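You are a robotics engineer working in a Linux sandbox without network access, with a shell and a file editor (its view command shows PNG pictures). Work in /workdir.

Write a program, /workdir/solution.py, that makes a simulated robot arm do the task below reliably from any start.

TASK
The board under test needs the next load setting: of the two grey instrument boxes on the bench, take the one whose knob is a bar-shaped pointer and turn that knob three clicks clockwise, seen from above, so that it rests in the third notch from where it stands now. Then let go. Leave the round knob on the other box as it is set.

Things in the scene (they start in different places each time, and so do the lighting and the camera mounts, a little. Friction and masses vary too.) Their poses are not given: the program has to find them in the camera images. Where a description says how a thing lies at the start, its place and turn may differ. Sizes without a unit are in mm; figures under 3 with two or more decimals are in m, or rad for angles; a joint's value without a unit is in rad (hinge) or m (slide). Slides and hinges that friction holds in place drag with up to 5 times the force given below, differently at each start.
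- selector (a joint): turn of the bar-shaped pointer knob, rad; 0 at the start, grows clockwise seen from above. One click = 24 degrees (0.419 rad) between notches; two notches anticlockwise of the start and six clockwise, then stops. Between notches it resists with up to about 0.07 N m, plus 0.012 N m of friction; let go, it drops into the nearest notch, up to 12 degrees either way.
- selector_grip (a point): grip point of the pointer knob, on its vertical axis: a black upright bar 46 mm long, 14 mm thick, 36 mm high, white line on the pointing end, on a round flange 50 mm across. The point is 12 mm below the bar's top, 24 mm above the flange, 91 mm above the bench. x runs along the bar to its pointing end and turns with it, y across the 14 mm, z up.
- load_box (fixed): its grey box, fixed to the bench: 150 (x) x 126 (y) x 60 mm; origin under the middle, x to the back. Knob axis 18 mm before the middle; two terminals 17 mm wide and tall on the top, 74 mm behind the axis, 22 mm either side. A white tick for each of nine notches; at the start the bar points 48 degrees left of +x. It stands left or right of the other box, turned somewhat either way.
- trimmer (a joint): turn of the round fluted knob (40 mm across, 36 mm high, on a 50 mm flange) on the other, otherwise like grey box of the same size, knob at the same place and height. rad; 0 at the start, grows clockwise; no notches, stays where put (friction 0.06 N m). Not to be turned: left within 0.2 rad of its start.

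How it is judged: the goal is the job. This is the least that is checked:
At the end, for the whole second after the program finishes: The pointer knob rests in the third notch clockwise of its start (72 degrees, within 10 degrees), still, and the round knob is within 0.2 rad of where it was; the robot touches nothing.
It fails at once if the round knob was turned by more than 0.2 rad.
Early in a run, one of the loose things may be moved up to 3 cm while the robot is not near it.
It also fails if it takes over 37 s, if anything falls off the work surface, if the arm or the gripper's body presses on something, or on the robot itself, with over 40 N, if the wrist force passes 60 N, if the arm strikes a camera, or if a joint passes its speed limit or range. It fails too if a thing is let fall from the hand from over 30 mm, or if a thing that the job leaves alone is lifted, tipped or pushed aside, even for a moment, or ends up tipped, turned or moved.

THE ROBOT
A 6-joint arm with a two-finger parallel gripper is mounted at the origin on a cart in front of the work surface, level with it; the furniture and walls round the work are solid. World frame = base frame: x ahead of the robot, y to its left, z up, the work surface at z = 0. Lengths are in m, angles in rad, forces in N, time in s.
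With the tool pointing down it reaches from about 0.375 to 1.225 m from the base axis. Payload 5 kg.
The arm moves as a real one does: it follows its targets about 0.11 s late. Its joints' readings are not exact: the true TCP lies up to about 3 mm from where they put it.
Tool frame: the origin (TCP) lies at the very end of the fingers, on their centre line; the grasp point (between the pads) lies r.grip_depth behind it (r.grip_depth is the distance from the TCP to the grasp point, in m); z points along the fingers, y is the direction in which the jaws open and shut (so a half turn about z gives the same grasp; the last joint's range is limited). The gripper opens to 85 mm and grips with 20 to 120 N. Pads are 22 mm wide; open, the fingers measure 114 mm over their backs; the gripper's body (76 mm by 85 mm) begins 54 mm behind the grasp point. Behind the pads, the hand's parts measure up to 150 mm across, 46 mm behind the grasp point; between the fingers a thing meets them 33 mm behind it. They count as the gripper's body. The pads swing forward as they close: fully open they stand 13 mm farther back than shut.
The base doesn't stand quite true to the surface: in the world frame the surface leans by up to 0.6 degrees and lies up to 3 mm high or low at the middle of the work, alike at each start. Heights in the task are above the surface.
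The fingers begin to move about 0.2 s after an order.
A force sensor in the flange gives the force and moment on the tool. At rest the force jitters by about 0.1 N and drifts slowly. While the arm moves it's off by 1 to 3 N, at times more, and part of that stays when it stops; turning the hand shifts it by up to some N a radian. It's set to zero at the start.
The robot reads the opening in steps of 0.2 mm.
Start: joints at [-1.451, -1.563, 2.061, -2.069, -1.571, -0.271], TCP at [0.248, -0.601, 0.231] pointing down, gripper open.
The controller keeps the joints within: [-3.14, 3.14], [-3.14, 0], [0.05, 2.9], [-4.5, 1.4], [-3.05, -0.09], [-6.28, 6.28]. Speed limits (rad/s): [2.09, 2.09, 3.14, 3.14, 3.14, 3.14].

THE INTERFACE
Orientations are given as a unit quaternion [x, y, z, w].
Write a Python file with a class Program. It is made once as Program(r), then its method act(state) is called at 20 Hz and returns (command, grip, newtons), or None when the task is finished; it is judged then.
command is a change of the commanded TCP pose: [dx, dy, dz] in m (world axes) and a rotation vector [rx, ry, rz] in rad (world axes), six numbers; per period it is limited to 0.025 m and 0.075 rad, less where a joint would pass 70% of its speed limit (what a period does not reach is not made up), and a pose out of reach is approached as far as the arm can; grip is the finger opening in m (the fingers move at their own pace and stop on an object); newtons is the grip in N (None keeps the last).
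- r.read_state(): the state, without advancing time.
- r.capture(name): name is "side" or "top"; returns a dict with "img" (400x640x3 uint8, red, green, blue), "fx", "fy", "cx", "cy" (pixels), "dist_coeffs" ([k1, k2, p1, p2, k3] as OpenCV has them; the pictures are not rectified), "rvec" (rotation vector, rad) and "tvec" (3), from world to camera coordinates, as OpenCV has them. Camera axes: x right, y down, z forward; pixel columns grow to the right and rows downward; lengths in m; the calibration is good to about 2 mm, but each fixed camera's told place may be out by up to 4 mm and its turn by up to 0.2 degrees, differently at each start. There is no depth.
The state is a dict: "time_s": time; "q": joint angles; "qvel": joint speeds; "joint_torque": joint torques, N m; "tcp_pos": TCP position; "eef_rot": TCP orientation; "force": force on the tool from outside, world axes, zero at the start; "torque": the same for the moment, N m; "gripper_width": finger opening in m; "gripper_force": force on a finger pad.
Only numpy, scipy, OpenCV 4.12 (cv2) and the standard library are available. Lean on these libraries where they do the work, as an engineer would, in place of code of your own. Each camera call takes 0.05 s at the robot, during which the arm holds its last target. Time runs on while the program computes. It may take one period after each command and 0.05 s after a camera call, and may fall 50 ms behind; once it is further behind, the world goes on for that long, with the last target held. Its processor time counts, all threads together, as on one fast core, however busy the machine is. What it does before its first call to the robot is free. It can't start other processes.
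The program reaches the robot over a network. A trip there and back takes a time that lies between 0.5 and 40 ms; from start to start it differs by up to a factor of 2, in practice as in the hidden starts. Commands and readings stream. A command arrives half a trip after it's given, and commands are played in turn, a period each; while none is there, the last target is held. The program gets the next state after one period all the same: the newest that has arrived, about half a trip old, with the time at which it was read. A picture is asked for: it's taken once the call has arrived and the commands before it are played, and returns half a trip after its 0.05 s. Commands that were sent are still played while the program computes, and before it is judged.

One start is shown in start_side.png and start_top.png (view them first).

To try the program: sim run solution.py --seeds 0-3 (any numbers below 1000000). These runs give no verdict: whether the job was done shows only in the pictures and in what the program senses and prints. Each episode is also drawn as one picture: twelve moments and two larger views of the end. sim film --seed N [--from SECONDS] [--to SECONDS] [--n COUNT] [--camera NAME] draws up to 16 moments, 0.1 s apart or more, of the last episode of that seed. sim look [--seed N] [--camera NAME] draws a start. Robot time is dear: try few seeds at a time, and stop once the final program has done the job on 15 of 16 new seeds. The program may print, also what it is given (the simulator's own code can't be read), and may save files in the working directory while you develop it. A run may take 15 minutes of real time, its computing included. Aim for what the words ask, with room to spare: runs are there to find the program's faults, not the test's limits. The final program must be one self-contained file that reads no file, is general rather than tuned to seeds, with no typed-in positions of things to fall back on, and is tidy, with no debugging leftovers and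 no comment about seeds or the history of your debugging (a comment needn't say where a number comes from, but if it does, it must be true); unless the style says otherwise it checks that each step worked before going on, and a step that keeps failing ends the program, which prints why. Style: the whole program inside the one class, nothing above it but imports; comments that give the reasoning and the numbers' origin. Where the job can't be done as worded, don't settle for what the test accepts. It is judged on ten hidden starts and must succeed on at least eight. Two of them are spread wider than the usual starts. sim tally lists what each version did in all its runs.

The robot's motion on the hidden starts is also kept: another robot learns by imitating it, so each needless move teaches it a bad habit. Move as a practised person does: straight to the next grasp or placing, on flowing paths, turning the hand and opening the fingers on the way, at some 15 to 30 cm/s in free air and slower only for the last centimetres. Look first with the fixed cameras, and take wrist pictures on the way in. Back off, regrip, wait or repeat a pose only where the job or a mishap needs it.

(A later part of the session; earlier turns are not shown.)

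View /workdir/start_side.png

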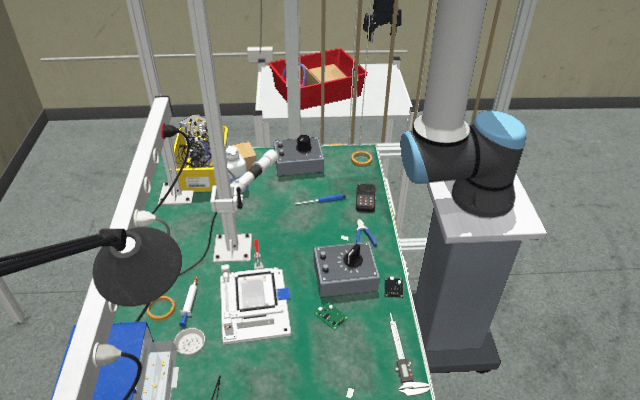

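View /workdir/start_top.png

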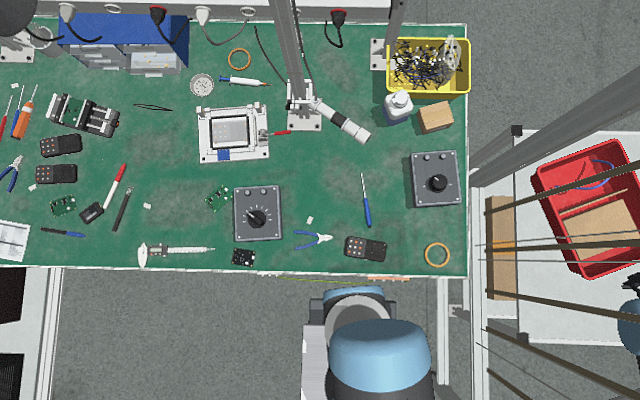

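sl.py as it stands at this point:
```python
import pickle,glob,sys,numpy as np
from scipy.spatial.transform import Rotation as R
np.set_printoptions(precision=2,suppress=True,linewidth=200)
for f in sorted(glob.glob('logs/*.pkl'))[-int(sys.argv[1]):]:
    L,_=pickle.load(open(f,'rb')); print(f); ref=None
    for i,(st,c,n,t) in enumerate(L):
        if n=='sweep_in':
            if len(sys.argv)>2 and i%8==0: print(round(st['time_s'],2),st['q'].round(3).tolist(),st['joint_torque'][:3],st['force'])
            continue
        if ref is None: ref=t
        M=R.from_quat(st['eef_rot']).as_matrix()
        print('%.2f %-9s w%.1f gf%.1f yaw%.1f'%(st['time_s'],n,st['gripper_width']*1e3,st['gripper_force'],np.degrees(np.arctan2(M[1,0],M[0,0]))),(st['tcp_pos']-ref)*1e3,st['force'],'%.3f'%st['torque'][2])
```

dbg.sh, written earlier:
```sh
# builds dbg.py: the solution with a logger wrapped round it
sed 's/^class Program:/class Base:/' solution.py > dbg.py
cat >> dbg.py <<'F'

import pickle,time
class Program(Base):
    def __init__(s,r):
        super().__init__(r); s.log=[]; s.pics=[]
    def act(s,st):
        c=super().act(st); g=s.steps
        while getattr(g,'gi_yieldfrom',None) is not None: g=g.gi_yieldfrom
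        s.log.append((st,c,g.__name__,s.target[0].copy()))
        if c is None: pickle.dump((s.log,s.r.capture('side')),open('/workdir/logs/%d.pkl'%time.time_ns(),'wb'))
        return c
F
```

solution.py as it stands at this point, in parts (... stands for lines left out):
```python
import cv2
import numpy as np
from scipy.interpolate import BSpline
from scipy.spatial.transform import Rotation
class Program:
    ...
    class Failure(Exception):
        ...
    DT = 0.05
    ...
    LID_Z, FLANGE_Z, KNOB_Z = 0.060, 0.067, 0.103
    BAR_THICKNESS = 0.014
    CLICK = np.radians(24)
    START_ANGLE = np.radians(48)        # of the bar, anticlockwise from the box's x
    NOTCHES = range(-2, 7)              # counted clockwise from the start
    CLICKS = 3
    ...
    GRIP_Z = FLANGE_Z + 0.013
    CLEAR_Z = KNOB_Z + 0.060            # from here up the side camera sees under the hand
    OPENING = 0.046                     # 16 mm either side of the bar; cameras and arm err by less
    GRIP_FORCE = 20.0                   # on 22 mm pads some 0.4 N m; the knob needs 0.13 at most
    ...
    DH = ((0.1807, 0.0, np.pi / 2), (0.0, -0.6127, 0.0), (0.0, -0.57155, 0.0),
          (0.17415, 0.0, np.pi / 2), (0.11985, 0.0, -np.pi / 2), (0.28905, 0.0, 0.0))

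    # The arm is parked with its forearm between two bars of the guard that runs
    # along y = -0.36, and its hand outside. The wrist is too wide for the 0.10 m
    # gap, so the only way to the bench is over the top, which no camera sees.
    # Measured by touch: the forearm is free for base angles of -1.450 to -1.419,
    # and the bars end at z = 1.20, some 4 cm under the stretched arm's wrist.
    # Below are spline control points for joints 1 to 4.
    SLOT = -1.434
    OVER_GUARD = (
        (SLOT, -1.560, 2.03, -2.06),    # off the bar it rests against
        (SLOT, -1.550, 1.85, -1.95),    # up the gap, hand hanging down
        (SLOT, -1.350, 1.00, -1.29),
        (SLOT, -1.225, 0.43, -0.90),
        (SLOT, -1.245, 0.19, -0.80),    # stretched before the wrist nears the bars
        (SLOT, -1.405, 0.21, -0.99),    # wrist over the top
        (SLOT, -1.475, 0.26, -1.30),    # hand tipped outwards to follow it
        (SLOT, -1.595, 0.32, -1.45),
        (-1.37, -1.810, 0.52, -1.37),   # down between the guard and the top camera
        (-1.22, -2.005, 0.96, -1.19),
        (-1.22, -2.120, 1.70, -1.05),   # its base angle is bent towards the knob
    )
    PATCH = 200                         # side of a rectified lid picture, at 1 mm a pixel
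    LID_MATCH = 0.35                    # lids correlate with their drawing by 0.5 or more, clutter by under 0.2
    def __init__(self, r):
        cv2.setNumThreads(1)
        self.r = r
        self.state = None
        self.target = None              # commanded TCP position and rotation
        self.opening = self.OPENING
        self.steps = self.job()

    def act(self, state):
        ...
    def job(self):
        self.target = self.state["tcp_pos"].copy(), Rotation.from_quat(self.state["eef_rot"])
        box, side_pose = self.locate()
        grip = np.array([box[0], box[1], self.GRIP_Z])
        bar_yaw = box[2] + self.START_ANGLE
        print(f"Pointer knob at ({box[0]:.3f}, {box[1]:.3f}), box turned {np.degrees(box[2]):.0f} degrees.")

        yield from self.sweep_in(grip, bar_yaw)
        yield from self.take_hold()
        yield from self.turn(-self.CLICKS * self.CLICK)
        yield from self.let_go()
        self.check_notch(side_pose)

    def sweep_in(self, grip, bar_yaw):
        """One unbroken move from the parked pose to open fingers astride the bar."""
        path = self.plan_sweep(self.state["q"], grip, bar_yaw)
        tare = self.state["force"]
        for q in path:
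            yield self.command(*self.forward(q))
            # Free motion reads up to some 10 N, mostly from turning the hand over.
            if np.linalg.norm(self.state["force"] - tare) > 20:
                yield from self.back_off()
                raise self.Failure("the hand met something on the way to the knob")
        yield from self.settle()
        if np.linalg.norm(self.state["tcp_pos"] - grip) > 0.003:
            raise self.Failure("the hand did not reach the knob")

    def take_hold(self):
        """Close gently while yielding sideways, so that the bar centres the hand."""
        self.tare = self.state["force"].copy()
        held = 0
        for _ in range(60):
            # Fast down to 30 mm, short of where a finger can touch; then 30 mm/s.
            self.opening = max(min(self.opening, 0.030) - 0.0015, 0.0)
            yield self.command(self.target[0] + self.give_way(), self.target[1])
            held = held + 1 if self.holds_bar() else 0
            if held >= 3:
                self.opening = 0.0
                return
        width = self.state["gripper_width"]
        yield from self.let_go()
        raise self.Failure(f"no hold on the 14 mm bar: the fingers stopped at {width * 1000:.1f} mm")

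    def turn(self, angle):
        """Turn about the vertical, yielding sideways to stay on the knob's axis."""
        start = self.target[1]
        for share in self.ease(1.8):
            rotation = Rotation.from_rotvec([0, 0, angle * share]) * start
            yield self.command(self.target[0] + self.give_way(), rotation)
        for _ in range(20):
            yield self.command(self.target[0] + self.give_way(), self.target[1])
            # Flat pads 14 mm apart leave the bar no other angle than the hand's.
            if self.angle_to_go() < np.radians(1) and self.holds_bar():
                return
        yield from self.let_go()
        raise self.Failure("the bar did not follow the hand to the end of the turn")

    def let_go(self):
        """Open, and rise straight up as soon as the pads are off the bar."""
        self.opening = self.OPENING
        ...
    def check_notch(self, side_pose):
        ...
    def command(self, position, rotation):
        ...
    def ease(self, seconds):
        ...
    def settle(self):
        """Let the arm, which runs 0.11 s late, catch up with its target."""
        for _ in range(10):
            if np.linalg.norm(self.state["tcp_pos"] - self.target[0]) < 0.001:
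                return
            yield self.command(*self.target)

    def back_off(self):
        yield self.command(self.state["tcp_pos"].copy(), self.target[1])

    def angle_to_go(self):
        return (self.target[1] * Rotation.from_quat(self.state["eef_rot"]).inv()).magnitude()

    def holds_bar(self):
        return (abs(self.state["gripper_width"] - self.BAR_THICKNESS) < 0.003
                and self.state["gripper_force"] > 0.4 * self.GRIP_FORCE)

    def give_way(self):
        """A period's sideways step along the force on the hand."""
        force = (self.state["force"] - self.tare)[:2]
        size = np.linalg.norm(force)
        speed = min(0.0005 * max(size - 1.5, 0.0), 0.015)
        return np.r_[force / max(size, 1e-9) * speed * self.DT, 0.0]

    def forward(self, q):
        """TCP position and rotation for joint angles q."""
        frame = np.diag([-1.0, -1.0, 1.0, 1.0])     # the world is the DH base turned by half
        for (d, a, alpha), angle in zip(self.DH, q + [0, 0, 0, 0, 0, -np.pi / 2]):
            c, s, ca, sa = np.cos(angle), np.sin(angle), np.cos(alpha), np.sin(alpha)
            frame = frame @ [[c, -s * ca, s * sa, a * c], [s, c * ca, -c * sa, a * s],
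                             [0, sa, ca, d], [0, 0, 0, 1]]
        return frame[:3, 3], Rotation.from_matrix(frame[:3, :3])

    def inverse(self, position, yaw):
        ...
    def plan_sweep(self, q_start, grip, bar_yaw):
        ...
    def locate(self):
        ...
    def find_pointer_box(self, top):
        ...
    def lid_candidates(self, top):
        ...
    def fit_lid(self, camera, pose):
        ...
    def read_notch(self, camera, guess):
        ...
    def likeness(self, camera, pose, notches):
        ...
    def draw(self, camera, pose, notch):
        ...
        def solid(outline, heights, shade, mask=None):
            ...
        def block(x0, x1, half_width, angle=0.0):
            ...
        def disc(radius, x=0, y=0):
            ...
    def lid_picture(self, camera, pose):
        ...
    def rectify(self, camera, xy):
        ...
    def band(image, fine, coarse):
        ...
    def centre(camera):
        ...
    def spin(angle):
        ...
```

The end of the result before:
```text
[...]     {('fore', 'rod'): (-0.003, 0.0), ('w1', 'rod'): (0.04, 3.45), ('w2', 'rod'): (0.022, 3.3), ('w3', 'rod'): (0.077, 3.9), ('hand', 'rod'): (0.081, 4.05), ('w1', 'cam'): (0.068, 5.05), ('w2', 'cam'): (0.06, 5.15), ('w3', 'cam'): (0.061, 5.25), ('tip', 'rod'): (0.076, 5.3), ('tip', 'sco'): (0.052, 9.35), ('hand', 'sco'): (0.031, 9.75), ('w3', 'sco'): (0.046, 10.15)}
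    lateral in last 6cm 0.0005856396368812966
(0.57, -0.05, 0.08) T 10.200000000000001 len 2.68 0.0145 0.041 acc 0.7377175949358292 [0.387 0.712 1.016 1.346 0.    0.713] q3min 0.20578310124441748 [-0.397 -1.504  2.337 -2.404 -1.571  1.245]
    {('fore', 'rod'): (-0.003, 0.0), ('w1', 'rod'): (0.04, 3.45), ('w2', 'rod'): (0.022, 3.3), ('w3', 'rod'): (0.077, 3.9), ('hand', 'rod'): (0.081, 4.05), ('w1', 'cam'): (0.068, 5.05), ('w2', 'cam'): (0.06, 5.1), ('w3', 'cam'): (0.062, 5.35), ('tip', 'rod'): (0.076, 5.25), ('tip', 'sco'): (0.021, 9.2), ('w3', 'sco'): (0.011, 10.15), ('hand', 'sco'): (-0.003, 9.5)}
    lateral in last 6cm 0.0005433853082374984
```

```bash
cd /workdir; sh dbg.sh; sim run dbg.py --seeds 0; python sl.py 1 v
```

```text
seed 0: ran (16.19 s, 0.38 s of it while the program computed)
  peaks (forces smoothed over 0.04 s; joint_speed as a share of its limit): {'wrist_N': 17.08, 'joint_speed': 0.33}
  printed:
    Pointer knob at (0.545, 0.164), box turned -37 degrees.
    Done: the side camera shows the pointer in the third notch.
seed 0 drawn, picture: /workdir/pics/film_17_0.png
1 run
logs/1799216433488465299.pkl
0.0 [-1.45, -1.563, 2.061, -2.069, -1.571, -0.271] [ -8.04 -43.43 -42.74] [0. 0. 0.]
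0.89 [-1.441, -1.559, 2.02, -2.049, -1.571, -0.271] [ -1.13 -43.62 -46.4 ] [-0.49  0.24 -2.14]
1.29 [-1.434, -1.536, 1.849, -1.937, -1.571, -0.271] [ -0.54 -47.53 -45.65] [-1.27 -0.51 -1.03]
1.69 [-1.434, -1.492, 1.623, -1.77, -1.571, -0.271] [ -0.26 -54.1  -47.41] [-0.35 -0.4  -1.71]
2.09 [-1.434, -1.436, 1.37, -1.579, -1.571, -0.271] [ -0.25 -60.15 -47.83] [-0.16  0.13 -1.44]
2.49 [-1.434, -1.373, 1.092, -1.37, -1.571, -0.271] [ -0.23 -65.06 -46.41] [-1.18 -0.26 -1.83]
2.89 [-1.434, -1.305, 0.791, -1.151, -1.571, -0.271] [ -0.14 -68.63 -42.54] [-0.24 -1.51 -0.62]
3.29 [-1.434, -1.248, 0.489, -0.952, -1.571, -0.271] [  0.13 -70.36 -35.3 ] [ 0.06 -0.79 -1.88]
3.69 [-1.434, -1.244, 0.27, -0.845, -1.571, -0.271] [  0.15 -65.2  -27.14] [-0.38 -1.48 -2.39]
4.09 [-1.434, -1.315, 0.197, -0.891, -1.571, -0.271] [ -0.09 -50.45 -22.03] [ 0.07 -1.72 -3.87]
4.49 [-1.434, -1.418, 0.22, -1.086, -1.57, -0.271] [ -0.48 -32.96 -18.48] [ 0.4  -1.93 -6.8 ]
4.89 [-1.434, -1.517, 0.279, -1.337, -1.57, -0.271] [  1.33 -28.53 -17.92] [ 0.67 -5.81 -6.89]
5.29 [-1.414, -1.656, 0.38, -1.411, -1.57, -0.271] [  2.16 -10.23 -13.53] [ 1.02 -6.65 -7.77]
5.69 [-1.351, -1.818, 0.577, -1.344, -1.569, -0.272] [  1.01  13.04 -14.47] [ 0.27 -4.   -5.7 ]
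6.09 [-1.251, -1.925, 0.8, -1.26, -1.569, -0.27] [  2.62  12.34 -22.33] [-0.47 -2.68 -6.52]
6.49 [-1.11, -1.987, 0.992, -1.2, -1.57, -0.264] [  2.52  11.07 -27.81] [-3.76 -2.05 -6.39]
6.89 [-0.943, -2.027, 1.165, -1.159, -1.57, -0.255] [  2.04   9.8  -32.24] [-4.24 -2.01 -2.2 ]
7.29 [-0.766, -2.051, 1.328, -1.139, -1.571, -0.246] [  1.81   8.   -36.25] [-6.91 -1.82 -3.09]
7.69 [-0.587, -2.058, 1.485, -1.15, -1.571, -0.236] [  1.39   5.6  -39.84] [-8.48 -1.52 -0.76]
8.09 [-0.414, -2.043, 1.639, -1.208, -1.571, -0.226] [  0.39   2.23 -43.04] [-9.46 -2.31  0.42]
8.49 [-0.265, -1.993, 1.78, -1.337, -1.571, -0.217] [ -0.21  -4.86 -45.56] [-10.46  -3.4    1.  ]
8.89 [-0.15, -1.916, 1.905, -1.527, -1.571, -0.211] [ -0.22 -13.13 -46.23] [-10.99  -5.77   0.35]
9.29 [-0.065, -1.819, 2.023, -1.759, -1.571, -0.206] [ -0.42 -22.26 -44.58] [-9.9  -5.64 -0.55]
9.69 [-0.02, -1.723, 2.158, -2.006, -1.571, -0.203] [ -2.29 -27.09 -41.91] [-10.23  -5.7    0.1 ]
10.09 [-0.019, -1.615, 2.278, -2.234, -1.571, -0.203] [  0.6  -36.2  -39.45] [-10.42  -5.71  -0.16]
10.49 [-0.019, -1.548, 2.322, -2.346, -1.571, -0.203] [  0.49 -37.43 -34.24] [-10.92  -6.2   -0.01]
10.89 settle    w46.0 gf0.0 yaw10.6 [-0.37 -0.28  2.19] [-10.75  -6.02  -0.12] 0.100
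10.94 settle    w46.0 gf0.0 yaw10.6 [-0.42 -0.28  0.98] [-10.85  -5.97  -0.66] 0.100
10.99 take_hold w46.0 gf0.0 yaw10.6 [-0.43 -0.28  0.39] [-10.94  -5.61  -0.56] 0.098
11.04 take_hold w46.0 gf0.0 yaw10.6 [-0.4  -0.28  0.2 ] [-10.9  -5.8  -0.2] 0.107
11.09 take_hold w46.0 gf0.0 yaw10.6 [-0.36 -0.27  0.16] [-10.87  -5.69  -0.11] 0.107
11.14 take_hold w46.0 gf0.0 yaw10.6 [-0.34 -0.27  0.16] [-11.19  -5.99  -0.08] 0.104
11.19 take_hold w46.0 gf0.0 yaw10.6 [-0.33 -0.27  0.17] [-11.01  -5.75  -0.17] 0.103
11.24 take_hold w40.2 gf0.0 yaw10.6 [-0.32 -0.27  0.18] [-10.88  -5.83  -0.56] 0.097
11.29 take_hold w32.7 gf0.0 yaw10.6 [-0.32 -0.27  0.18] [-11.05  -5.88  -0.48] 0.106
11.34 take_hold w26.3 gf0.0 yaw10.6 [-0.32 -0.27  0.19] [-11.    -5.69  -0.43] 0.098
11.39 take_hold w24.0 gf0.0 yaw10.6 [-0.32 -0.27  0.18] [-11.02  -5.91  -0.1 ] 0.099
11.44 take_hold w22.6 gf0.0 yaw10.6 [-0.32 -0.27  0.18] [-11.03  -5.91  -0.34] 0.098
11.49 take_hold w21.1 gf0.0 yaw10.6 [-0.32 -0.27  0.19] [-11.11  -5.84  -0.12] 0.108
11.54 take_hold w19.5 gf0.0 yaw10.6 [-0.32 -0.27  0.19] [-11.03  -5.84  -0.33] 0.110
11.59 take_hold w18.0 gf0.0 yaw10.6 [-0.32 -0.27  0.18] [-11.02  -5.78  -0.01] 0.097
11.64 take_hold w16.6 gf0.0 yaw10.6 [-0.32 -0.27  0.19] [-11.25  -5.95  -0.14] 0.097
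11.69 take_hold w15.1 gf0.0 yaw10.6 [-0.32 -0.27  0.18] [-11.2   -5.79  -0.18] 0.102
11.74 take_hold w13.9 gf12.2 yaw10.5 [-0.22 -0.5   0.25] [-11.59 -10.45   1.33] 0.081
11.79 take_hold w13.7 gf22.8 yaw10.5 [-0.22 -0.51  0.27] [-11.73 -10.1    1.76] 0.095
11.84 turn      w13.7 gf22.8 yaw10.5 [-0.22 -0.56  0.28] [-11.7   -9.79   1.88] 0.098
11.89 turn      w13.7 gf22.7 yaw10.5 [-0.21 -0.61  0.28] [-10.8   -9.4    1.35] 0.096
11.94 turn      w13.7 gf22.6 yaw10.5 [-0.22 -0.63  0.28] [-10.58  -8.37   1.04] 0.112
11.99 turn      w13.7 gf22.6 yaw10.2 [-0.22 -0.66  0.28] [-10.46  -7.92   0.92] 0.109
12.04 turn      w13.7 gf22.6 yaw9.8 [-0.22 -0.68  0.28] [-10.71  -7.68   0.77] 0.131
12.09 turn      w13.7 gf22.5 yaw9.0 [-0.22 -0.69  0.28] [-10.08  -7.13   1.07] 0.148
12.14 turn      w13.7 gf22.5 yaw8.0 [-0.21 -0.72  0.28] [-10.08  -7.4    0.59] 0.159
12.19 turn      w13.7 gf22.5 yaw6.7 [-0.2  -0.73  0.29] [-10.15  -7.45   0.69] 0.175
12.24 turn      w13.7 gf22.5 yaw5.1 [-0.2  -0.75  0.28] [-10.14  -6.84   0.91] 0.190
12.29 turn      w13.7 gf22.5 yaw3.4 [-0.19 -0.78  0.29] [-10.01  -7.02   0.7 ] 0.180
12.34 turn      w13.7 gf22.6 yaw1.4 [-0.19 -0.8   0.29] [-9.82 -7.1   1.23] 0.174
12.39 turn      w13.7 gf22.5 yaw-0.7 [-0.18 -0.83  0.29] [-10.21  -7.34   0.36] 0.140
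12.44 turn      w13.7 gf22.6 yaw-3.0 [-0.18 -0.86  0.29] [-10.14  -7.15   1.4 ] 0.087
12.49 turn      w13.7 gf22.6 yaw-5.5 [-0.18 -0.9   0.28] [-9.62 -7.12  1.34] 0.041
12.54 turn      w13.7 gf22.6 yaw-8.1 [-0.18 -0.93  0.28] [-9.42 -7.7   1.74] 0.027
12.59 turn      w13.7 gf22.6 yaw-10.8 [-0.18 -0.97  0.28] [-9.67 -7.87  1.56] 0.049
12.64 turn      w13.7 gf22.7 yaw-13.6 [-0.17 -1.01  0.28] [-9.67 -8.23  2.28] 0.087
12.69 turn      w13.7 gf22.7 yaw-16.5 [-0.17 -1.05  0.28] [-9.69 -8.87  2.24] 0.145
12.74 turn      w13.7 gf22.8 yaw-19.4 [-0.17 -1.1   0.28] [-9.52 -8.96  3.32] 0.159
12.79 turn      w13.7 gf22.9 yaw-22.4 [-0.17 -1.15  0.27] [-10.01  -8.42   3.06] 0.136
12.84 turn      w13.7 gf23.0 yaw-25.3 [-0.17 -1.2   0.27] [-10.53  -8.63   4.28] 0.092
12.89 turn      w13.7 gf23.1 yaw-28.3 [-0.19 -1.25  0.26] [-10.46  -9.01   4.58] 0.029
12.94 turn      w13.7 gf23.2 yaw-31.3 [-0.2  -1.3   0.26] [-10.19  -8.93   5.31] 0.005
12.99 turn      w13.7 gf23.3 yaw-34.2 [-0.21 -1.35  0.26] [-10.48  -9.2    5.98] 0.016
13.04 turn      w13.7 gf23.3 yaw-37.1 [-0.22 -1.4   0.25] [-10.02  -8.83   6.86] 0.046
13.09 turn      w13.7 gf23.4 yaw-39.9 [-0.24 -1.45  0.25] [-10.33  -8.1    6.73] 0.105
13.14 turn      w13.7 gf23.5 yaw-42.6 [-0.25 -1.49  0.24] [-10.44  -9.05   7.76] 0.126
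13.19 turn      w13.7 gf23.6 yaw-45.2 [-0.26 -1.53  0.24] [-10.78  -8.09   8.64] 0.131
13.24 turn      w13.7 gf23.7 yaw-47.7 [-0.28 -1.57  0.24] [-11.54  -8.22   8.52] 0.089
13.29 turn      w13.7 gf23.8 yaw-50.0 [-0.3  -1.61  0.24] [-11.28  -8.3    9.15] 0.040
13.34 turn      w13.7 gf23.8 yaw-52.2 [-0.33 -1.64  0.23] [-11.43  -8.11  10.2 ] 0.005
13.39 turn      w13.7 gf23.9 yaw-54.1 [-0.35 -1.66  0.23] [-11.18  -8.22  10.51] -0.022
13.44 turn      w13.7 gf23.9 yaw-55.9 [-0.37 -1.69  0.23] [-12.16  -7.38  10.97] -0.024
13.49 turn      w13.7 gf24.0 yaw-57.5 [-0.39 -1.71  0.22] [-12.24  -7.73  10.91] -0.029
13.54 turn      w13.7 gf24.0 yaw-58.8 [-0.4  -1.73  0.23] [-11.59  -7.44  10.96] -0.009
13.59 turn      w13.7 gf24.0 yaw-59.8 [-0.41 -1.74  0.22] [-11.04  -8.11  10.91] -0.007
13.64 turn      w13.7 gf24.0 yaw-60.6 [-0.43 -1.76  0.22] [-11.43  -8.35  10.71] 0.010
13.69 let_go    w13.7 gf24.0 yaw-61.1 [-0.43 -1.77  0.22] [-10.93  -7.47  11.38] 0.018
13.74 let_go    w13.7 gf24.0 yaw-61.3 [-0.44 -1.78  0.22] [-10.78  -7.48  11.11] 0.022
13.79 let_go    w13.7 gf24.0 yaw-61.4 [-0.44 -1.78  0.22] [-10.95  -7.35  10.99] 0.016
13.84 let_go    w13.7 gf24.0 yaw-61.4 [-0.44 -1.79  0.22] [-10.77  -7.28  10.9 ] 0.018
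13.89 let_go    w13.7 gf24.0 yaw-61.4 [-0.44 -1.79  0.22] [-10.68  -7.04  10.9 ] 0.020
13.94 let_go    w19.5 gf0.0 yaw-61.4 [-0.38 -1.57  0.16] [-1.49  0.41 -0.05] 0.004
13.99 let_go    w26.9 gf0.0 yaw-61.4 [-0.24 -1.47  0.2 ] [-1.39  0.27  0.38] 0.012
14.04 let_go    w34.4 gf0.0 yaw-61.4 [-0.22 -1.45  0.22] [-1.31  0.55 -0.1 ] 0.008
14.09 let_go    w41.8 gf0.0 yaw-61.4 [-0.3  -1.44  0.6 ] [-1.57  0.36 -0.56] 0.002
14.14 let_go    w45.7 gf0.0 yaw-61.4 [-0.4  -1.45  2.16] [-1.11  0.74 -1.55] 0.017
14.19 let_go    w46.0 gf0.0 yaw-61.4 [-0.48 -1.46  5.4 ] [-1.29  0.1  -1.44] 0.005
14.24 let_go    w46.0 gf0.0 yaw-61.4 [-0.48 -1.45 10.35] [-1.22  0.06 -1.41] 0.011
14.29 let_go    w46.0 gf0.0 yaw-61.4 [-0.43 -1.45 16.77] [-0.97  0.72 -0.81] 0.013
14.34 let_go    w46.0 gf0.0 yaw-61.4 [-0.36 -1.45 24.3 ] [-1.13  0.3  -0.63] 0.006
14.39 let_go    w46.0 gf0.0 yaw-61.4 [-0.28 -1.44 32.59] [-0.94 -0.23 -0.66] -0.001
14.44 let_go    w46.0 gf0.0 yaw-61.4 [-0.2  -1.44 41.27] [-1.05  0.68 -1.6 ] -0.004
14.49 let_go    w46.0 gf0.0 yaw-61.4 [-0.13 -1.43 49.97] [-1.13  0.73  0.11] 0.007
14.54 let_go    w46.0 gf0.0 yaw-61.4 [-0.06 -1.43 58.33] [-1.28  0.02 -0.22] 0.006
14.59 let_go    w46.0 gf0.0 yaw-61.4 [-0.01 -1.43 65.98] [-1.    0.46 -0.01] 0.005
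14.64 let_go    w46.0 gf0.0 yaw-61.4 [ 0.03 -1.42 72.56] [-1.15 -0.14  0.12] -0.001
14.69 settle    w46.0 gf0.0 yaw-61.4 [ 0.08 -1.42 77.7 ] [-1.25  0.17  0.66] 0.014
14.74 settle    w46.0 gf0.0 yaw-61.4 [ 0.12 -1.42 81.06] [-1.19 -0.06  0.54] 0.002
14.79 job       w46.0 gf0.0 yaw-61.4 [ 0.11 -1.41 82.67] [-1.01  0.14  0.42] 0.011
```

View /workdir/pics/film_17_0.png

```bash
cd /workdir; cat > fb.py <<'E'
import pickle,glob,numpy as np
from scipy.spatial.transform import Rotation as R
np.set_printoptions(precision=2,suppress=True,linewidth=200)
for f in sorted(glob.glob('logs/*.pkl')):
    L,_=pickle.load(open(f,'rb')); S=[l[0] for l in L if l[2]=='sweep_in']
    M=R.from_quat([s['eef_rot'] for s in S]).as_matrix(); F=np.array([s['force'] for s in S])
    A=np.concatenate([M,np.tile(np.eye(3),(len(S),1,1))],2).reshape(-1,6)
    b=np.linalg.lstsq(A,F.ravel(),rcond=None)[0]; res=(A@b).reshape(-1,3)-F
    h=[l[0] for l in L if l[2]=='take_hold'][0]; e=L[-1][0]; Rm=lambda s:R.from_quat(s['eef_rot']).as_matrix()
    print(b,res.std(0),np.abs(res).max(0),'pred',(Rm(e)-Rm(h))@b[:3],'true',e['force']-h['force'],'jump',np.linalg.norm(F[6:]-F[:-6],axis=1).max())
E
python fb.py
```

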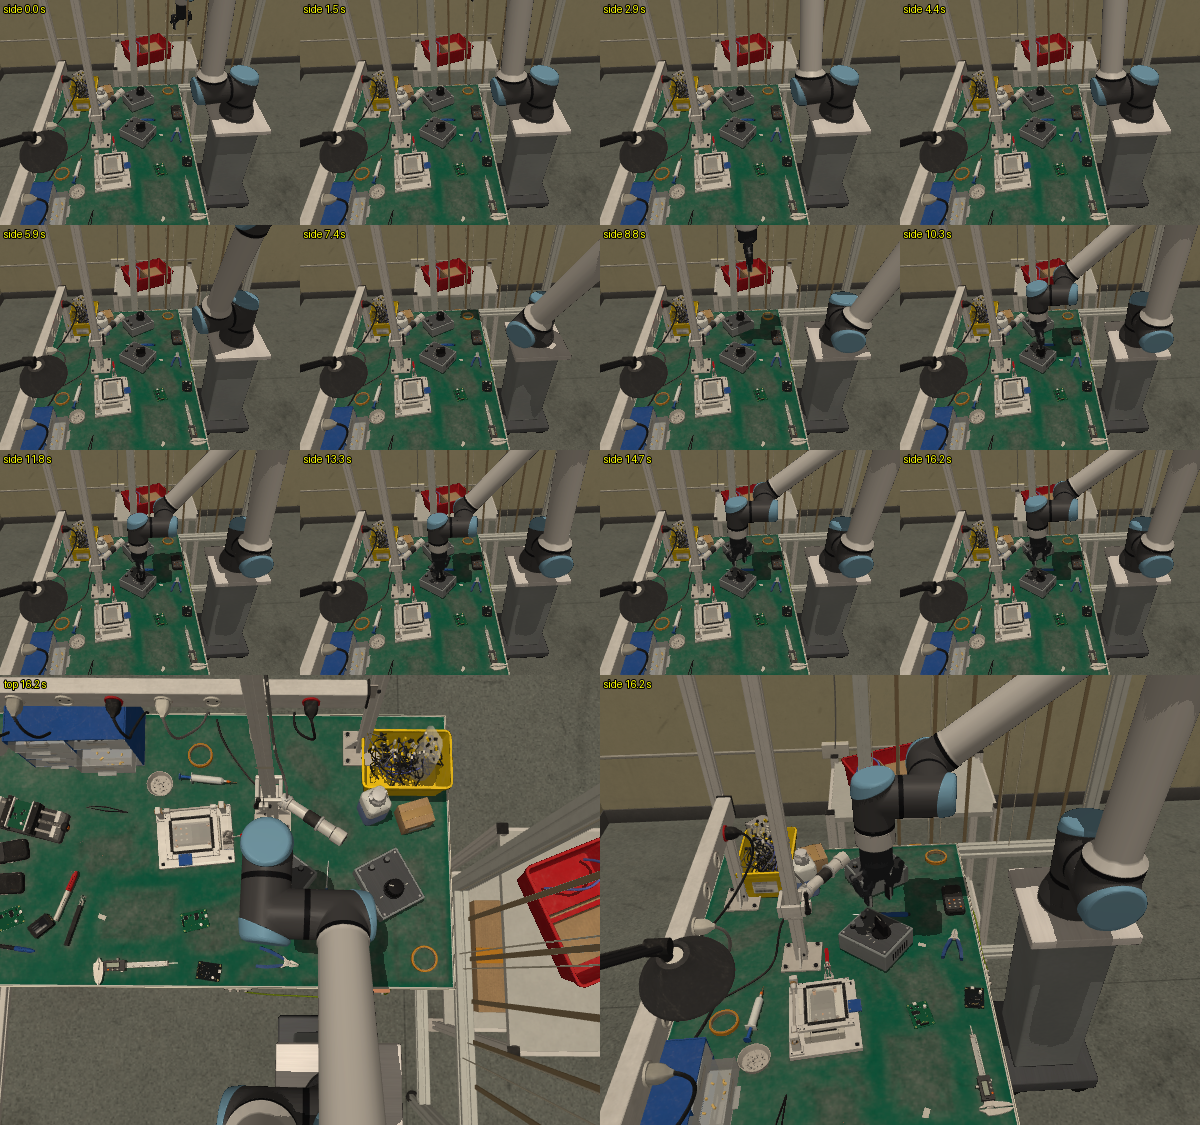

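```text
[-8.16 -5.24  1.57 -2.03 -9.41  1.43] [0.68 0.7  0.8 ] [2.06 1.84 2.35] pred [ 9.68  6.02 -0.  ] true [9.93 5.76 0.98] jump 4.700094535899028
```

```bash
cd /workdir; python - <<'E'
s=open('solution.py').read()
def rep(a,b):
    global s
    assert a in s,a
    s=s.replace(a,b)
a=s.index("    def sweep_in"); b=s.index("    def turn(")
s=s[:a]+'''    def sweep_in(self, grip, bar_yaw):
        """One unbroken move from the parked pose to open fingers astride the bar."""
        if np.abs(self.state["q"][:4] - self.OVER_GUARD[0]).max() > 0.1:
            raise self.Failure("the arm is not parked where the way over the guard begins")
        forces, rotations = [], []
        for q in self.plan_sweep(self.state["q"], grip, bar_yaw):
            yield self.command(*self.forward(q))
            forces.append(self.state["force"])
            rotations.append(self.hand_rotation().as_matrix())
            # In free air the reading changes by some 5 N in 0.3 s at most.
            if np.linalg.norm(forces[-1] - forces[-7:][0]) > 15:
                raise self.Failure("the hand met something on the way to the knob")
        yield from self.settle()
        if np.linalg.norm(self.state["tcp_pos"] - grip) > 0.003:
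            raise self.Failure("the hand did not reach the knob")

        # The sensor has an offset of up to some 10 N that turns with the hand and
        # would pass for a push during the turn. The sweep, all in free air and
        # with the hand tipped and turned, shows it: force = rotation @ offset + constant.
        rows = np.vstack([np.c_[rotation, np.eye(3)] for rotation in rotations])
        self.sensor_offset = np.linalg.lstsq(rows, np.concatenate(forces), rcond=None)[0][:3]
        self.tare = self.state["force"] - self.hand_rotation().apply(self.sensor_offset)

    def take_hold(self):
        """Close gently while yielding, so that the bar centres the hand on itself."""
        held = 0
        for _ in range(80):
            # Fast down to 30 mm, where a finger may first touch; then 30 mm/s,
            # pausing while the hand makes way for a finger that has touched.
            centred = np.linalg.norm(self.push()[:2]) < 6
            if centred:
                self.opening = max(min(self.opening, 0.030) - 0.0015, 0.0)
            yield self.command(self.target[0] + self.give_way(), self.target[1])
            held = held + 1 if centred and self.holds_bar() else 0
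            if held == 2:
                self.opening = 0.0
                return
        width = self.state["gripper_width"]
        yield from self.let_go()
        raise self.Failure(f"no centred hold on the 14 mm bar: the fingers stopped at {width * 1000:.1f} mm")

'''+s[b:]
a=s.index("    def back_off"); b=s.index("    def holds_bar")
s=s[:a]+'''    def hand_rotation(self):
        return Rotation.from_quat(self.state["eef_rot"])

'''+s[b:]
rep('''            if self.angle_to_go() < np.radians(1) and''','''            to_go = (self.target[1] * self.hand_rotation().inv()).magnitude()
            if to_go < np.radians(1) and''')
rep('self.state["tcp_pos"].copy(), Rotation.from_quat(self.state["eef_rot"])','self.state["tcp_pos"].copy(), self.hand_rotation()')
a=s.index("    def give_way"); b=s.index("    def forward")
s=s[:a]+'''    def push(self):
        """The force on the hand, less the sensor's own offset."""
        return self.state["force"] - self.hand_rotation().apply(self.sensor_offset) - self.tare

    def give_way(self):
        """A period's step along the force on the hand.

        The held bar resists with about 10 N/mm, so with the arm's lag 0.5 mm/s
        per N settles without ringing. The first 1.5 N are taken as sensor error.
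        """
        force = self.push()
        size = np.linalg.norm(force)
        speed = np.clip(0.0005 * (size - 1.5), 0.0, 0.015)
        return force / max(size, 1e-9) * speed * self.DT

'''+s[b:]
rep("        self.steps = self.job()","        self.sensor_offset = self.tare = np.zeros(3)\n        self.steps = self.job()")
rep("yielding sideways to stay","yielding so as to stay")
rep('''    # Below are spline control points for joints 1 to 4.
''','''    # Below are spline control points for joints 1 to 4. In a capsule model of the
    # arm they keep the wrist 2 cm from the bars' ends, the hand 6 cm from the
    # bars and the wrist 6 cm from the top camera.
''')
rep("some 4 cm under the stretched arm's wrist","just under the stretched arm's wrist")
open('solution.py','w').write(s)
E
sh dbg.sh
# stress test: 7 mm aiming error both across and along the bar, 3 degrees of yaw error
sed 's/^        yield from self.sweep_in(grip, bar_yaw)/        grip[:2] += self.spin(bar_yaw) @ [0.006, 0.006]\n        yield from self.sweep_in(grip, bar_yaw+0.05)/' dbg.py > stress.py
sim run stress.py --seeds 1; python sl.py 1
```

```text
seed 1: ran (17.22 s, 0.46 s of it while the program computed)
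  peaks (forces smoothed over 0.04 s; joint_speed as a share of its limit): {'wrist_N': 38.16, 'joint_speed': 0.25}
  printed:
    Pointer knob at (0.542, -0.129), box turned 39 degrees.
    Stopped: no centred hold on the 14 mm bar: the fingers stopped at 13.7 mm
seed 1 drawn, picture: /workdir/pics/film_18_1.png
1 run
logs/1799216575518530065.pkl
10.67 settle    w46.0 gf0.0 yaw-90.2 [-0.35 -0.26  2.77] [-2.45 -0.88 -0.02] -0.027
10.72 settle    w46.0 gf0.0 yaw-90.2 [-0.39 -0.24  1.31] [-2.38 -1.22 -0.01] -0.030
10.77 take_hold w46.0 gf0.0 yaw-90.2 [-0.43 -0.22  0.51] [-2.2  -1.1  -0.19] -0.024
10.82 take_hold w46.0 gf0.0 yaw-90.2 [-0.41 -0.22  0.23] [-2.06 -0.84  0.2 ] -0.035
10.87 take_hold w46.0 gf0.0 yaw-90.2 [-0.37 -0.24  0.16] [-2.11 -0.9   0.23] -0.028
10.92 take_hold w46.0 gf0.0 yaw-90.2 [-0.35 -0.25  0.16] [-1.84 -0.93  0.22] -0.018
10.97 take_hold w46.0 gf0.0 yaw-90.2 [-0.33 -0.26  0.16] [-1.9  -0.91  0.35] -0.026
11.02 take_hold w40.2 gf0.0 yaw-90.2 [-0.33 -0.26  0.17] [-1.88 -0.9   0.27] -0.022
11.07 take_hold w32.7 gf0.0 yaw-90.2 [-0.33 -0.27  0.18] [-1.85 -0.93  0.26] -0.018
11.12 take_hold w26.3 gf9.5 yaw-90.2 [ 0.47 -0.2   0.63] [17.   12.48 -0.98] 0.295
11.17 take_hold w24.4 gf13.1 yaw-90.2 [ 1.18 -0.12  0.94] [ 24.59   6.82 -12.44] 0.195
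11.22 take_hold w22.8 gf15.6 yaw-90.1 [ 1.67 -0.03  1.04] [ 29.18   5.17 -14.77] 0.203
11.27 take_hold w21.3 gf16.2 yaw-90.1 [2.33 0.03 1.07] [ 30.52   4.21 -14.09] 0.217
11.32 take_hold w19.9 gf15.8 yaw-90.1 [3.11 0.06 1.03] [29.55  4.95 -8.98] 0.227
11.37 take_hold w19.7 gf11.1 yaw-90.1 [3.64 0.08 0.82] [20.02  4.55  2.34] 0.143
11.42 take_hold w19.7 gf6.4 yaw-90.2 [4.13 0.1  0.64] [10.43  4.64 11.99] 0.070
11.47 take_hold w19.7 gf4.0 yaw-90.2 [4.38 0.13 0.41] [ 5.97 -0.57  7.74] -0.011
11.52 take_hold w19.7 gf2.9 yaw-90.2 [4.49 0.22 0.26] [ 3.73 -2.9   5.55] -0.030
11.57 take_hold w19.5 gf2.4 yaw-90.2 [4.55 0.3  0.23] [ 2.54 -4.07  3.08] -0.044
11.62 take_hold w19.5 gf2.1 yaw-90.2 [4.57 0.35 0.24] [ 1.84 -4.41  1.85] -0.058
11.67 take_hold w19.5 gf2.0 yaw-90.2 [4.59 0.36 0.25] [ 1.65 -4.6   1.2 ] -0.054
11.72 take_hold w19.5 gf1.7 yaw-90.2 [4.62 0.36 0.25] [ 1.25 -4.28  1.41] -0.043
11.77 take_hold w19.5 gf1.6 yaw-90.2 [4.65 0.33 0.25] [ 0.93 -3.69  1.66] -0.051
11.82 take_hold w18.2 gf5.1 yaw-90.2 [4.99 0.29 0.4 ] [ 8.   -2.89 -3.67] -0.002
11.87 take_hold w16.8 gf8.6 yaw-90.2 [5.36 0.27 0.54] [15.02 -2.34 -8.59] 0.061
11.92 take_hold w15.3 gf11.6 yaw-90.2 [5.79 0.27 0.63] [ 21.13  -1.11 -12.25] 0.114
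11.97 take_hold w13.9 gf15.2 yaw-90.2 [6.33 0.25 0.66] [ 24.64  -0.03 -12.06] 0.168
12.02 take_hold w13.7 gf21.3 yaw-90.2 [6.68 0.21 0.52] [16.05  1.77 -0.  ] 0.081
12.07 take_hold w13.7 gf22.0 yaw-90.2 [7.05 0.18 0.35] [ 5.32  3.92 13.3 ] 0.006
12.12 take_hold w13.7 gf23.2 yaw-90.2 [7.34 0.19 0.25] [-3.91  5.21 22.86] -0.082
12.17 take_hold w13.7 gf23.3 yaw-90.2 [7.45 0.23 0.27] [-7.18  3.28 22.14] -0.105
12.22 take_hold w13.7 gf21.4 yaw-90.2 [7.38 0.33 0.39] [-2.09 -1.61  9.02] -0.096
12.27 take_hold w13.7 gf19.5 yaw-90.2 [7.23 0.43 0.56] [ 5.36 -7.12 -7.61] -0.042
12.32 take_hold w13.7 gf19.6 yaw-90.2 [7.11 0.47 0.67] [ 10.61 -10.39 -17.13] -0.000
12.37 take_hold w13.7 gf19.9 yaw-90.2 [7.14 0.43 0.66] [ 10.46  -9.67 -15.89] 0.014
12.42 take_hold w13.7 gf21.2 yaw-90.2 [7.29 0.34 0.54] [ 4.18 -5.5  -3.52] -0.018
12.47 take_hold w13.7 gf23.5 yaw-90.2 [7.5  0.22 0.39] [-5.94  0.75 13.89] -0.096
12.52 take_hold w13.7 gf25.0 yaw-90.2 [7.63 0.14 0.31] [-13.45   4.55  24.89] -0.175
12.57 take_hold w13.7 gf24.4 yaw-90.2 [7.62 0.14 0.36] [-11.87   3.28  20.3 ] -0.160
12.62 take_hold w13.7 gf21.9 yaw-90.2 [7.45 0.22 0.52] [-2.95 -1.95  2.77] -0.111
12.67 take_hold w13.7 gf19.7 yaw-90.2 [7.23 0.31 0.69] [  6.69  -7.47 -15.34] -0.027
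12.72 take_hold w13.7 gf19.6 yaw-90.2 [7.1  0.34 0.78] [ 11.7  -10.   -23.32] 0.011
12.77 take_hold w13.7 gf20.4 yaw-90.2 [7.16 0.29 0.72] [  9.41  -8.   -17.26] 0.013
12.82 take_hold w13.7 gf22.3 yaw-90.2 [7.37 0.19 0.54] [ 0.77 -1.92 -0.26] -0.047
12.87 take_hold w13.7 gf25.1 yaw-90.2 [7.6  0.09 0.37] [-11.35   4.72  20.16] -0.149
12.92 take_hold w13.7 gf26.4 yaw-90.2 [7.71 0.04 0.31] [-17.5    7.5   29.09] -0.194
12.97 take_hold w13.7 gf24.8 yaw-90.2 [7.65 0.09 0.42] [-12.3    4.24  18.05] -0.177
13.02 take_hold w13.7 gf21.7 yaw-90.2 [7.41 0.21 0.6 ] [-0.93 -3.14 -3.85] -0.083
13.07 take_hold w13.7 gf19.7 yaw-90.2 [7.17 0.3  0.79] [  9.68  -8.8  -22.12] -0.005
13.12 take_hold w13.7 gf19.7 yaw-90.2 [7.06 0.32 0.86] [ 13.53 -10.26 -27.14] 0.024
13.17 take_hold w13.7 gf20.7 yaw-90.2 [7.16 0.26 0.74] [  9.31  -6.74 -17.2 ] 0.023
13.22 take_hold w13.7 gf23.2 yaw-90.2 [7.42 0.14 0.52] [-2.32  0.03  5.03] -0.073
13.27 take_hold w13.7 gf25.9 yaw-90.2 [7.66 0.05 0.34] [-14.32   7.09  24.18] -0.152
13.32 take_hold w13.7 gf26.8 yaw-90.2 [7.79 0.03 0.28] [-18.51   8.67  29.99] -0.202
13.37 take_hold w13.7 gf24.7 yaw-90.2 [7.7  0.1  0.42] [-11.28   4.1   15.68] -0.172
13.42 take_hold w13.7 gf21.5 yaw-90.2 [7.44 0.24 0.62] [ 0.71 -3.4  -7.69] -0.073
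13.47 take_hold w13.7 gf19.7 yaw-90.2 [7.2  0.34 0.8 ] [ 10.43  -8.74 -23.62] 0.012
13.52 take_hold w13.7 gf19.8 yaw-90.2 [7.11 0.34 0.85] [ 12.9   -9.21 -26.03] 0.023
13.57 take_hold w13.7 gf21.0 yaw-90.2 [7.23 0.28 0.71] [  7.79  -5.75 -14.46] 0.007
13.62 take_hold w13.7 gf23.8 yaw-90.2 [7.51 0.17 0.49] [-5.26  1.68  8.23] -0.096
13.67 take_hold w13.7 gf26.3 yaw-90.2 [7.73 0.09 0.32] [-15.4    7.5   26.53] -0.176
13.72 take_hold w13.7 gf26.8 yaw-90.2 [7.82 0.09 0.3 ] [-18.98   8.27  28.8 ] -0.201
13.77 take_hold w13.7 gf24.2 yaw-90.2 [7.69 0.16 0.46] [-9.66  3.02 11.15] -0.150
13.82 take_hold w13.7 gf21.0 yaw-90.2 [7.42 0.3  0.67] [  3.23  -4.78 -12.66] -0.051
13.87 take_hold w13.7 gf19.7 yaw-90.2 [7.18 0.38 0.83] [ 11.07  -8.98 -25.93] 0.006
13.92 take_hold w13.7 gf20.0 yaw-90.2 [7.14 0.37 0.83] [ 12.14  -9.01 -25.42] 0.020
13.97 take_hold w13.7 gf21.5 yaw-90.2 [7.31 0.28 0.66] [  4.64  -4.12 -10.44] -0.013
14.02 take_hold w13.7 gf24.7 yaw-90.2 [7.58 0.17 0.43] [-8.76  3.43 14.11] -0.119
14.07 take_hold w13.7 gf26.8 yaw-90.2 [7.78 0.1  0.29] [-17.57   7.95  28.91] -0.191
14.12 take_hold w13.7 gf26.6 yaw-90.2 [7.81 0.1  0.32] [-17.45   7.22  26.2 ] -0.214
14.17 take_hold w13.7 gf23.5 yaw-90.2 [7.63 0.21 0.5 ] [-6.85  0.9   6.4 ] -0.137
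14.22 take_hold w13.7 gf20.5 yaw-90.2 [7.34 0.33 0.72] [  5.87  -6.59 -17.42] -0.037
14.27 take_hold w13.7 gf19.7 yaw-90.2 [7.12 0.39 0.85] [ 11.99 -10.14 -27.29] 0.012
14.32 take_hold w13.7 gf20.3 yaw-90.2 [7.14 0.35 0.82] [ 11.34  -9.   -23.69] 0.025
14.37 take_hold w13.7 gf22.2 yaw-90.2 [7.35 0.23 0.62] [ 2.02 -2.88 -5.36] -0.039
14.42 take_hold w13.7 gf25.5 yaw-90.2 [7.63 0.11 0.4 ] [-12.42   5.05  19.41] -0.154
14.47 take_hold w13.7 gf27.0 yaw-90.2 [7.8  0.06 0.29] [-18.7    8.47  29.15] -0.206
14.52 take_hold w13.7 gf25.9 yaw-90.2 [7.77 0.09 0.37] [-15.56   5.94  21.53] -0.206
14.57 take_hold w13.7 gf22.7 yaw-90.2 [7.54 0.21 0.55] [-3.91 -1.12 -0.64] -0.105
14.62 take_hold w13.7 gf20.1 yaw-90.2 [7.27 0.31 0.76] [  8.04  -7.65 -21.29] -0.018
14.67 take_hold w13.7 gf19.8 yaw-90.2 [7.11 0.35 0.85] [ 12.5  -10.07 -27.19] 0.012
14.72 take_hold w13.7 gf20.7 yaw-90.2 [7.18 0.29 0.77] [  9.73  -7.73 -19.5 ] 0.027
14.77 let_go    w13.7 gf23.0 yaw-90.2 [7.43 0.18 0.55] [-1.24 -0.78  1.24] -0.060
14.82 let_go    w13.7 gf26.3 yaw-90.2 [7.67 0.07 0.34] [-15.22   6.37  24.71] -0.171
14.87 let_go    w13.7 gf27.2 yaw-90.2 [7.82 0.02 0.27] [-19.49   8.68  30.63] -0.207
14.92 let_go    w13.7 gf27.4 yaw-90.2 [7.85 0.02 0.26] [-20.82   9.21  32.06] -0.218
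14.97 let_go    w13.7 gf27.3 yaw-90.2 [7.86 0.02 0.26] [-20.78   8.91  31.54] -0.225
15.02 let_go    w19.5 gf0.0 yaw-90.2 [7.88 0.   0.03] [-2.15 -1.25  0.08] -0.023
15.07 let_go    w26.9 gf0.0 yaw-90.2 [ 7.89 -0.02 -0.13] [-2.33 -0.87  0.15] -0.033
15.12 let_go    w34.4 gf0.0 yaw-90.2 [ 7.88 -0.03 -0.18] [-2.54 -1.03 -0.12] -0.035
15.17 let_go    w41.8 gf0.0 yaw-90.2 [7.8  0.   0.18] [-2.41 -1.16 -0.76] -0.032
15.22 let_go    w45.7 gf0.0 yaw-90.2 [7.7  0.05 1.74] [-2.53 -0.92 -1.82] -0.024
15.27 let_go    w46.0 gf0.0 yaw-90.2 [7.63 0.08 4.99] [-2.65 -0.1  -1.26] -0.027
15.32 let_go    w46.0 gf0.0 yaw-90.2 [7.63 0.08 9.97] [-1.89 -0.52 -2.07] -0.027
15.37 let_go    w46.0 gf0.0 yaw-90.2 [ 7.67  0.06 16.42] [-1.77 -1.7  -0.67] -0.025
15.42 let_go    w46.0 gf0.0 yaw-90.2 [ 7.74  0.02 23.99] [-1.57 -1.58  0.22] -0.032
15.47 let_go    w46.0 gf0.0 yaw-90.2 [ 7.81 -0.01 32.32] [-2.72 -1.38 -0.78] -0.034
15.52 let_go    w46.0 gf0.0 yaw-90.2 [ 7.88 -0.05 41.04] [-2.6  -0.21  0.14] -0.029
15.57 let_go    w46.0 gf0.0 yaw-90.2 [ 7.94 -0.08 49.79] [-2.62 -0.7  -0.41] -0.023
15.62 let_go    w46.0 gf0.0 yaw-90.2 [ 8.   -0.11 58.19] [-2.82 -1.08  0.05] -0.037
15.67 let_go    w46.0 gf0.0 yaw-90.2 [ 8.05 -0.13 65.88] [-2.76 -0.59 -0.02] -0.023
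15.72 let_go    w46.0 gf0.0 yaw-90.2 [ 8.09 -0.15 72.5 ] [-2.33 -0.58  0.04] -0.024
15.77 settle    w46.0 gf0.0 yaw-90.2 [ 8.14 -0.17 77.66] [-2.15 -0.27 -0.31] -0.036
15.82 settle    w46.0 gf0.0 yaw-90.2 [ 8.17 -0.19 81.04] [-2.33 -0.83  0.1 ] -0.038
15.87 job       w46.0 gf0.0 yaw-90.2 [ 8.16 -0.18 82.66] [-2.55 -1.4   0.42] -0.028
```

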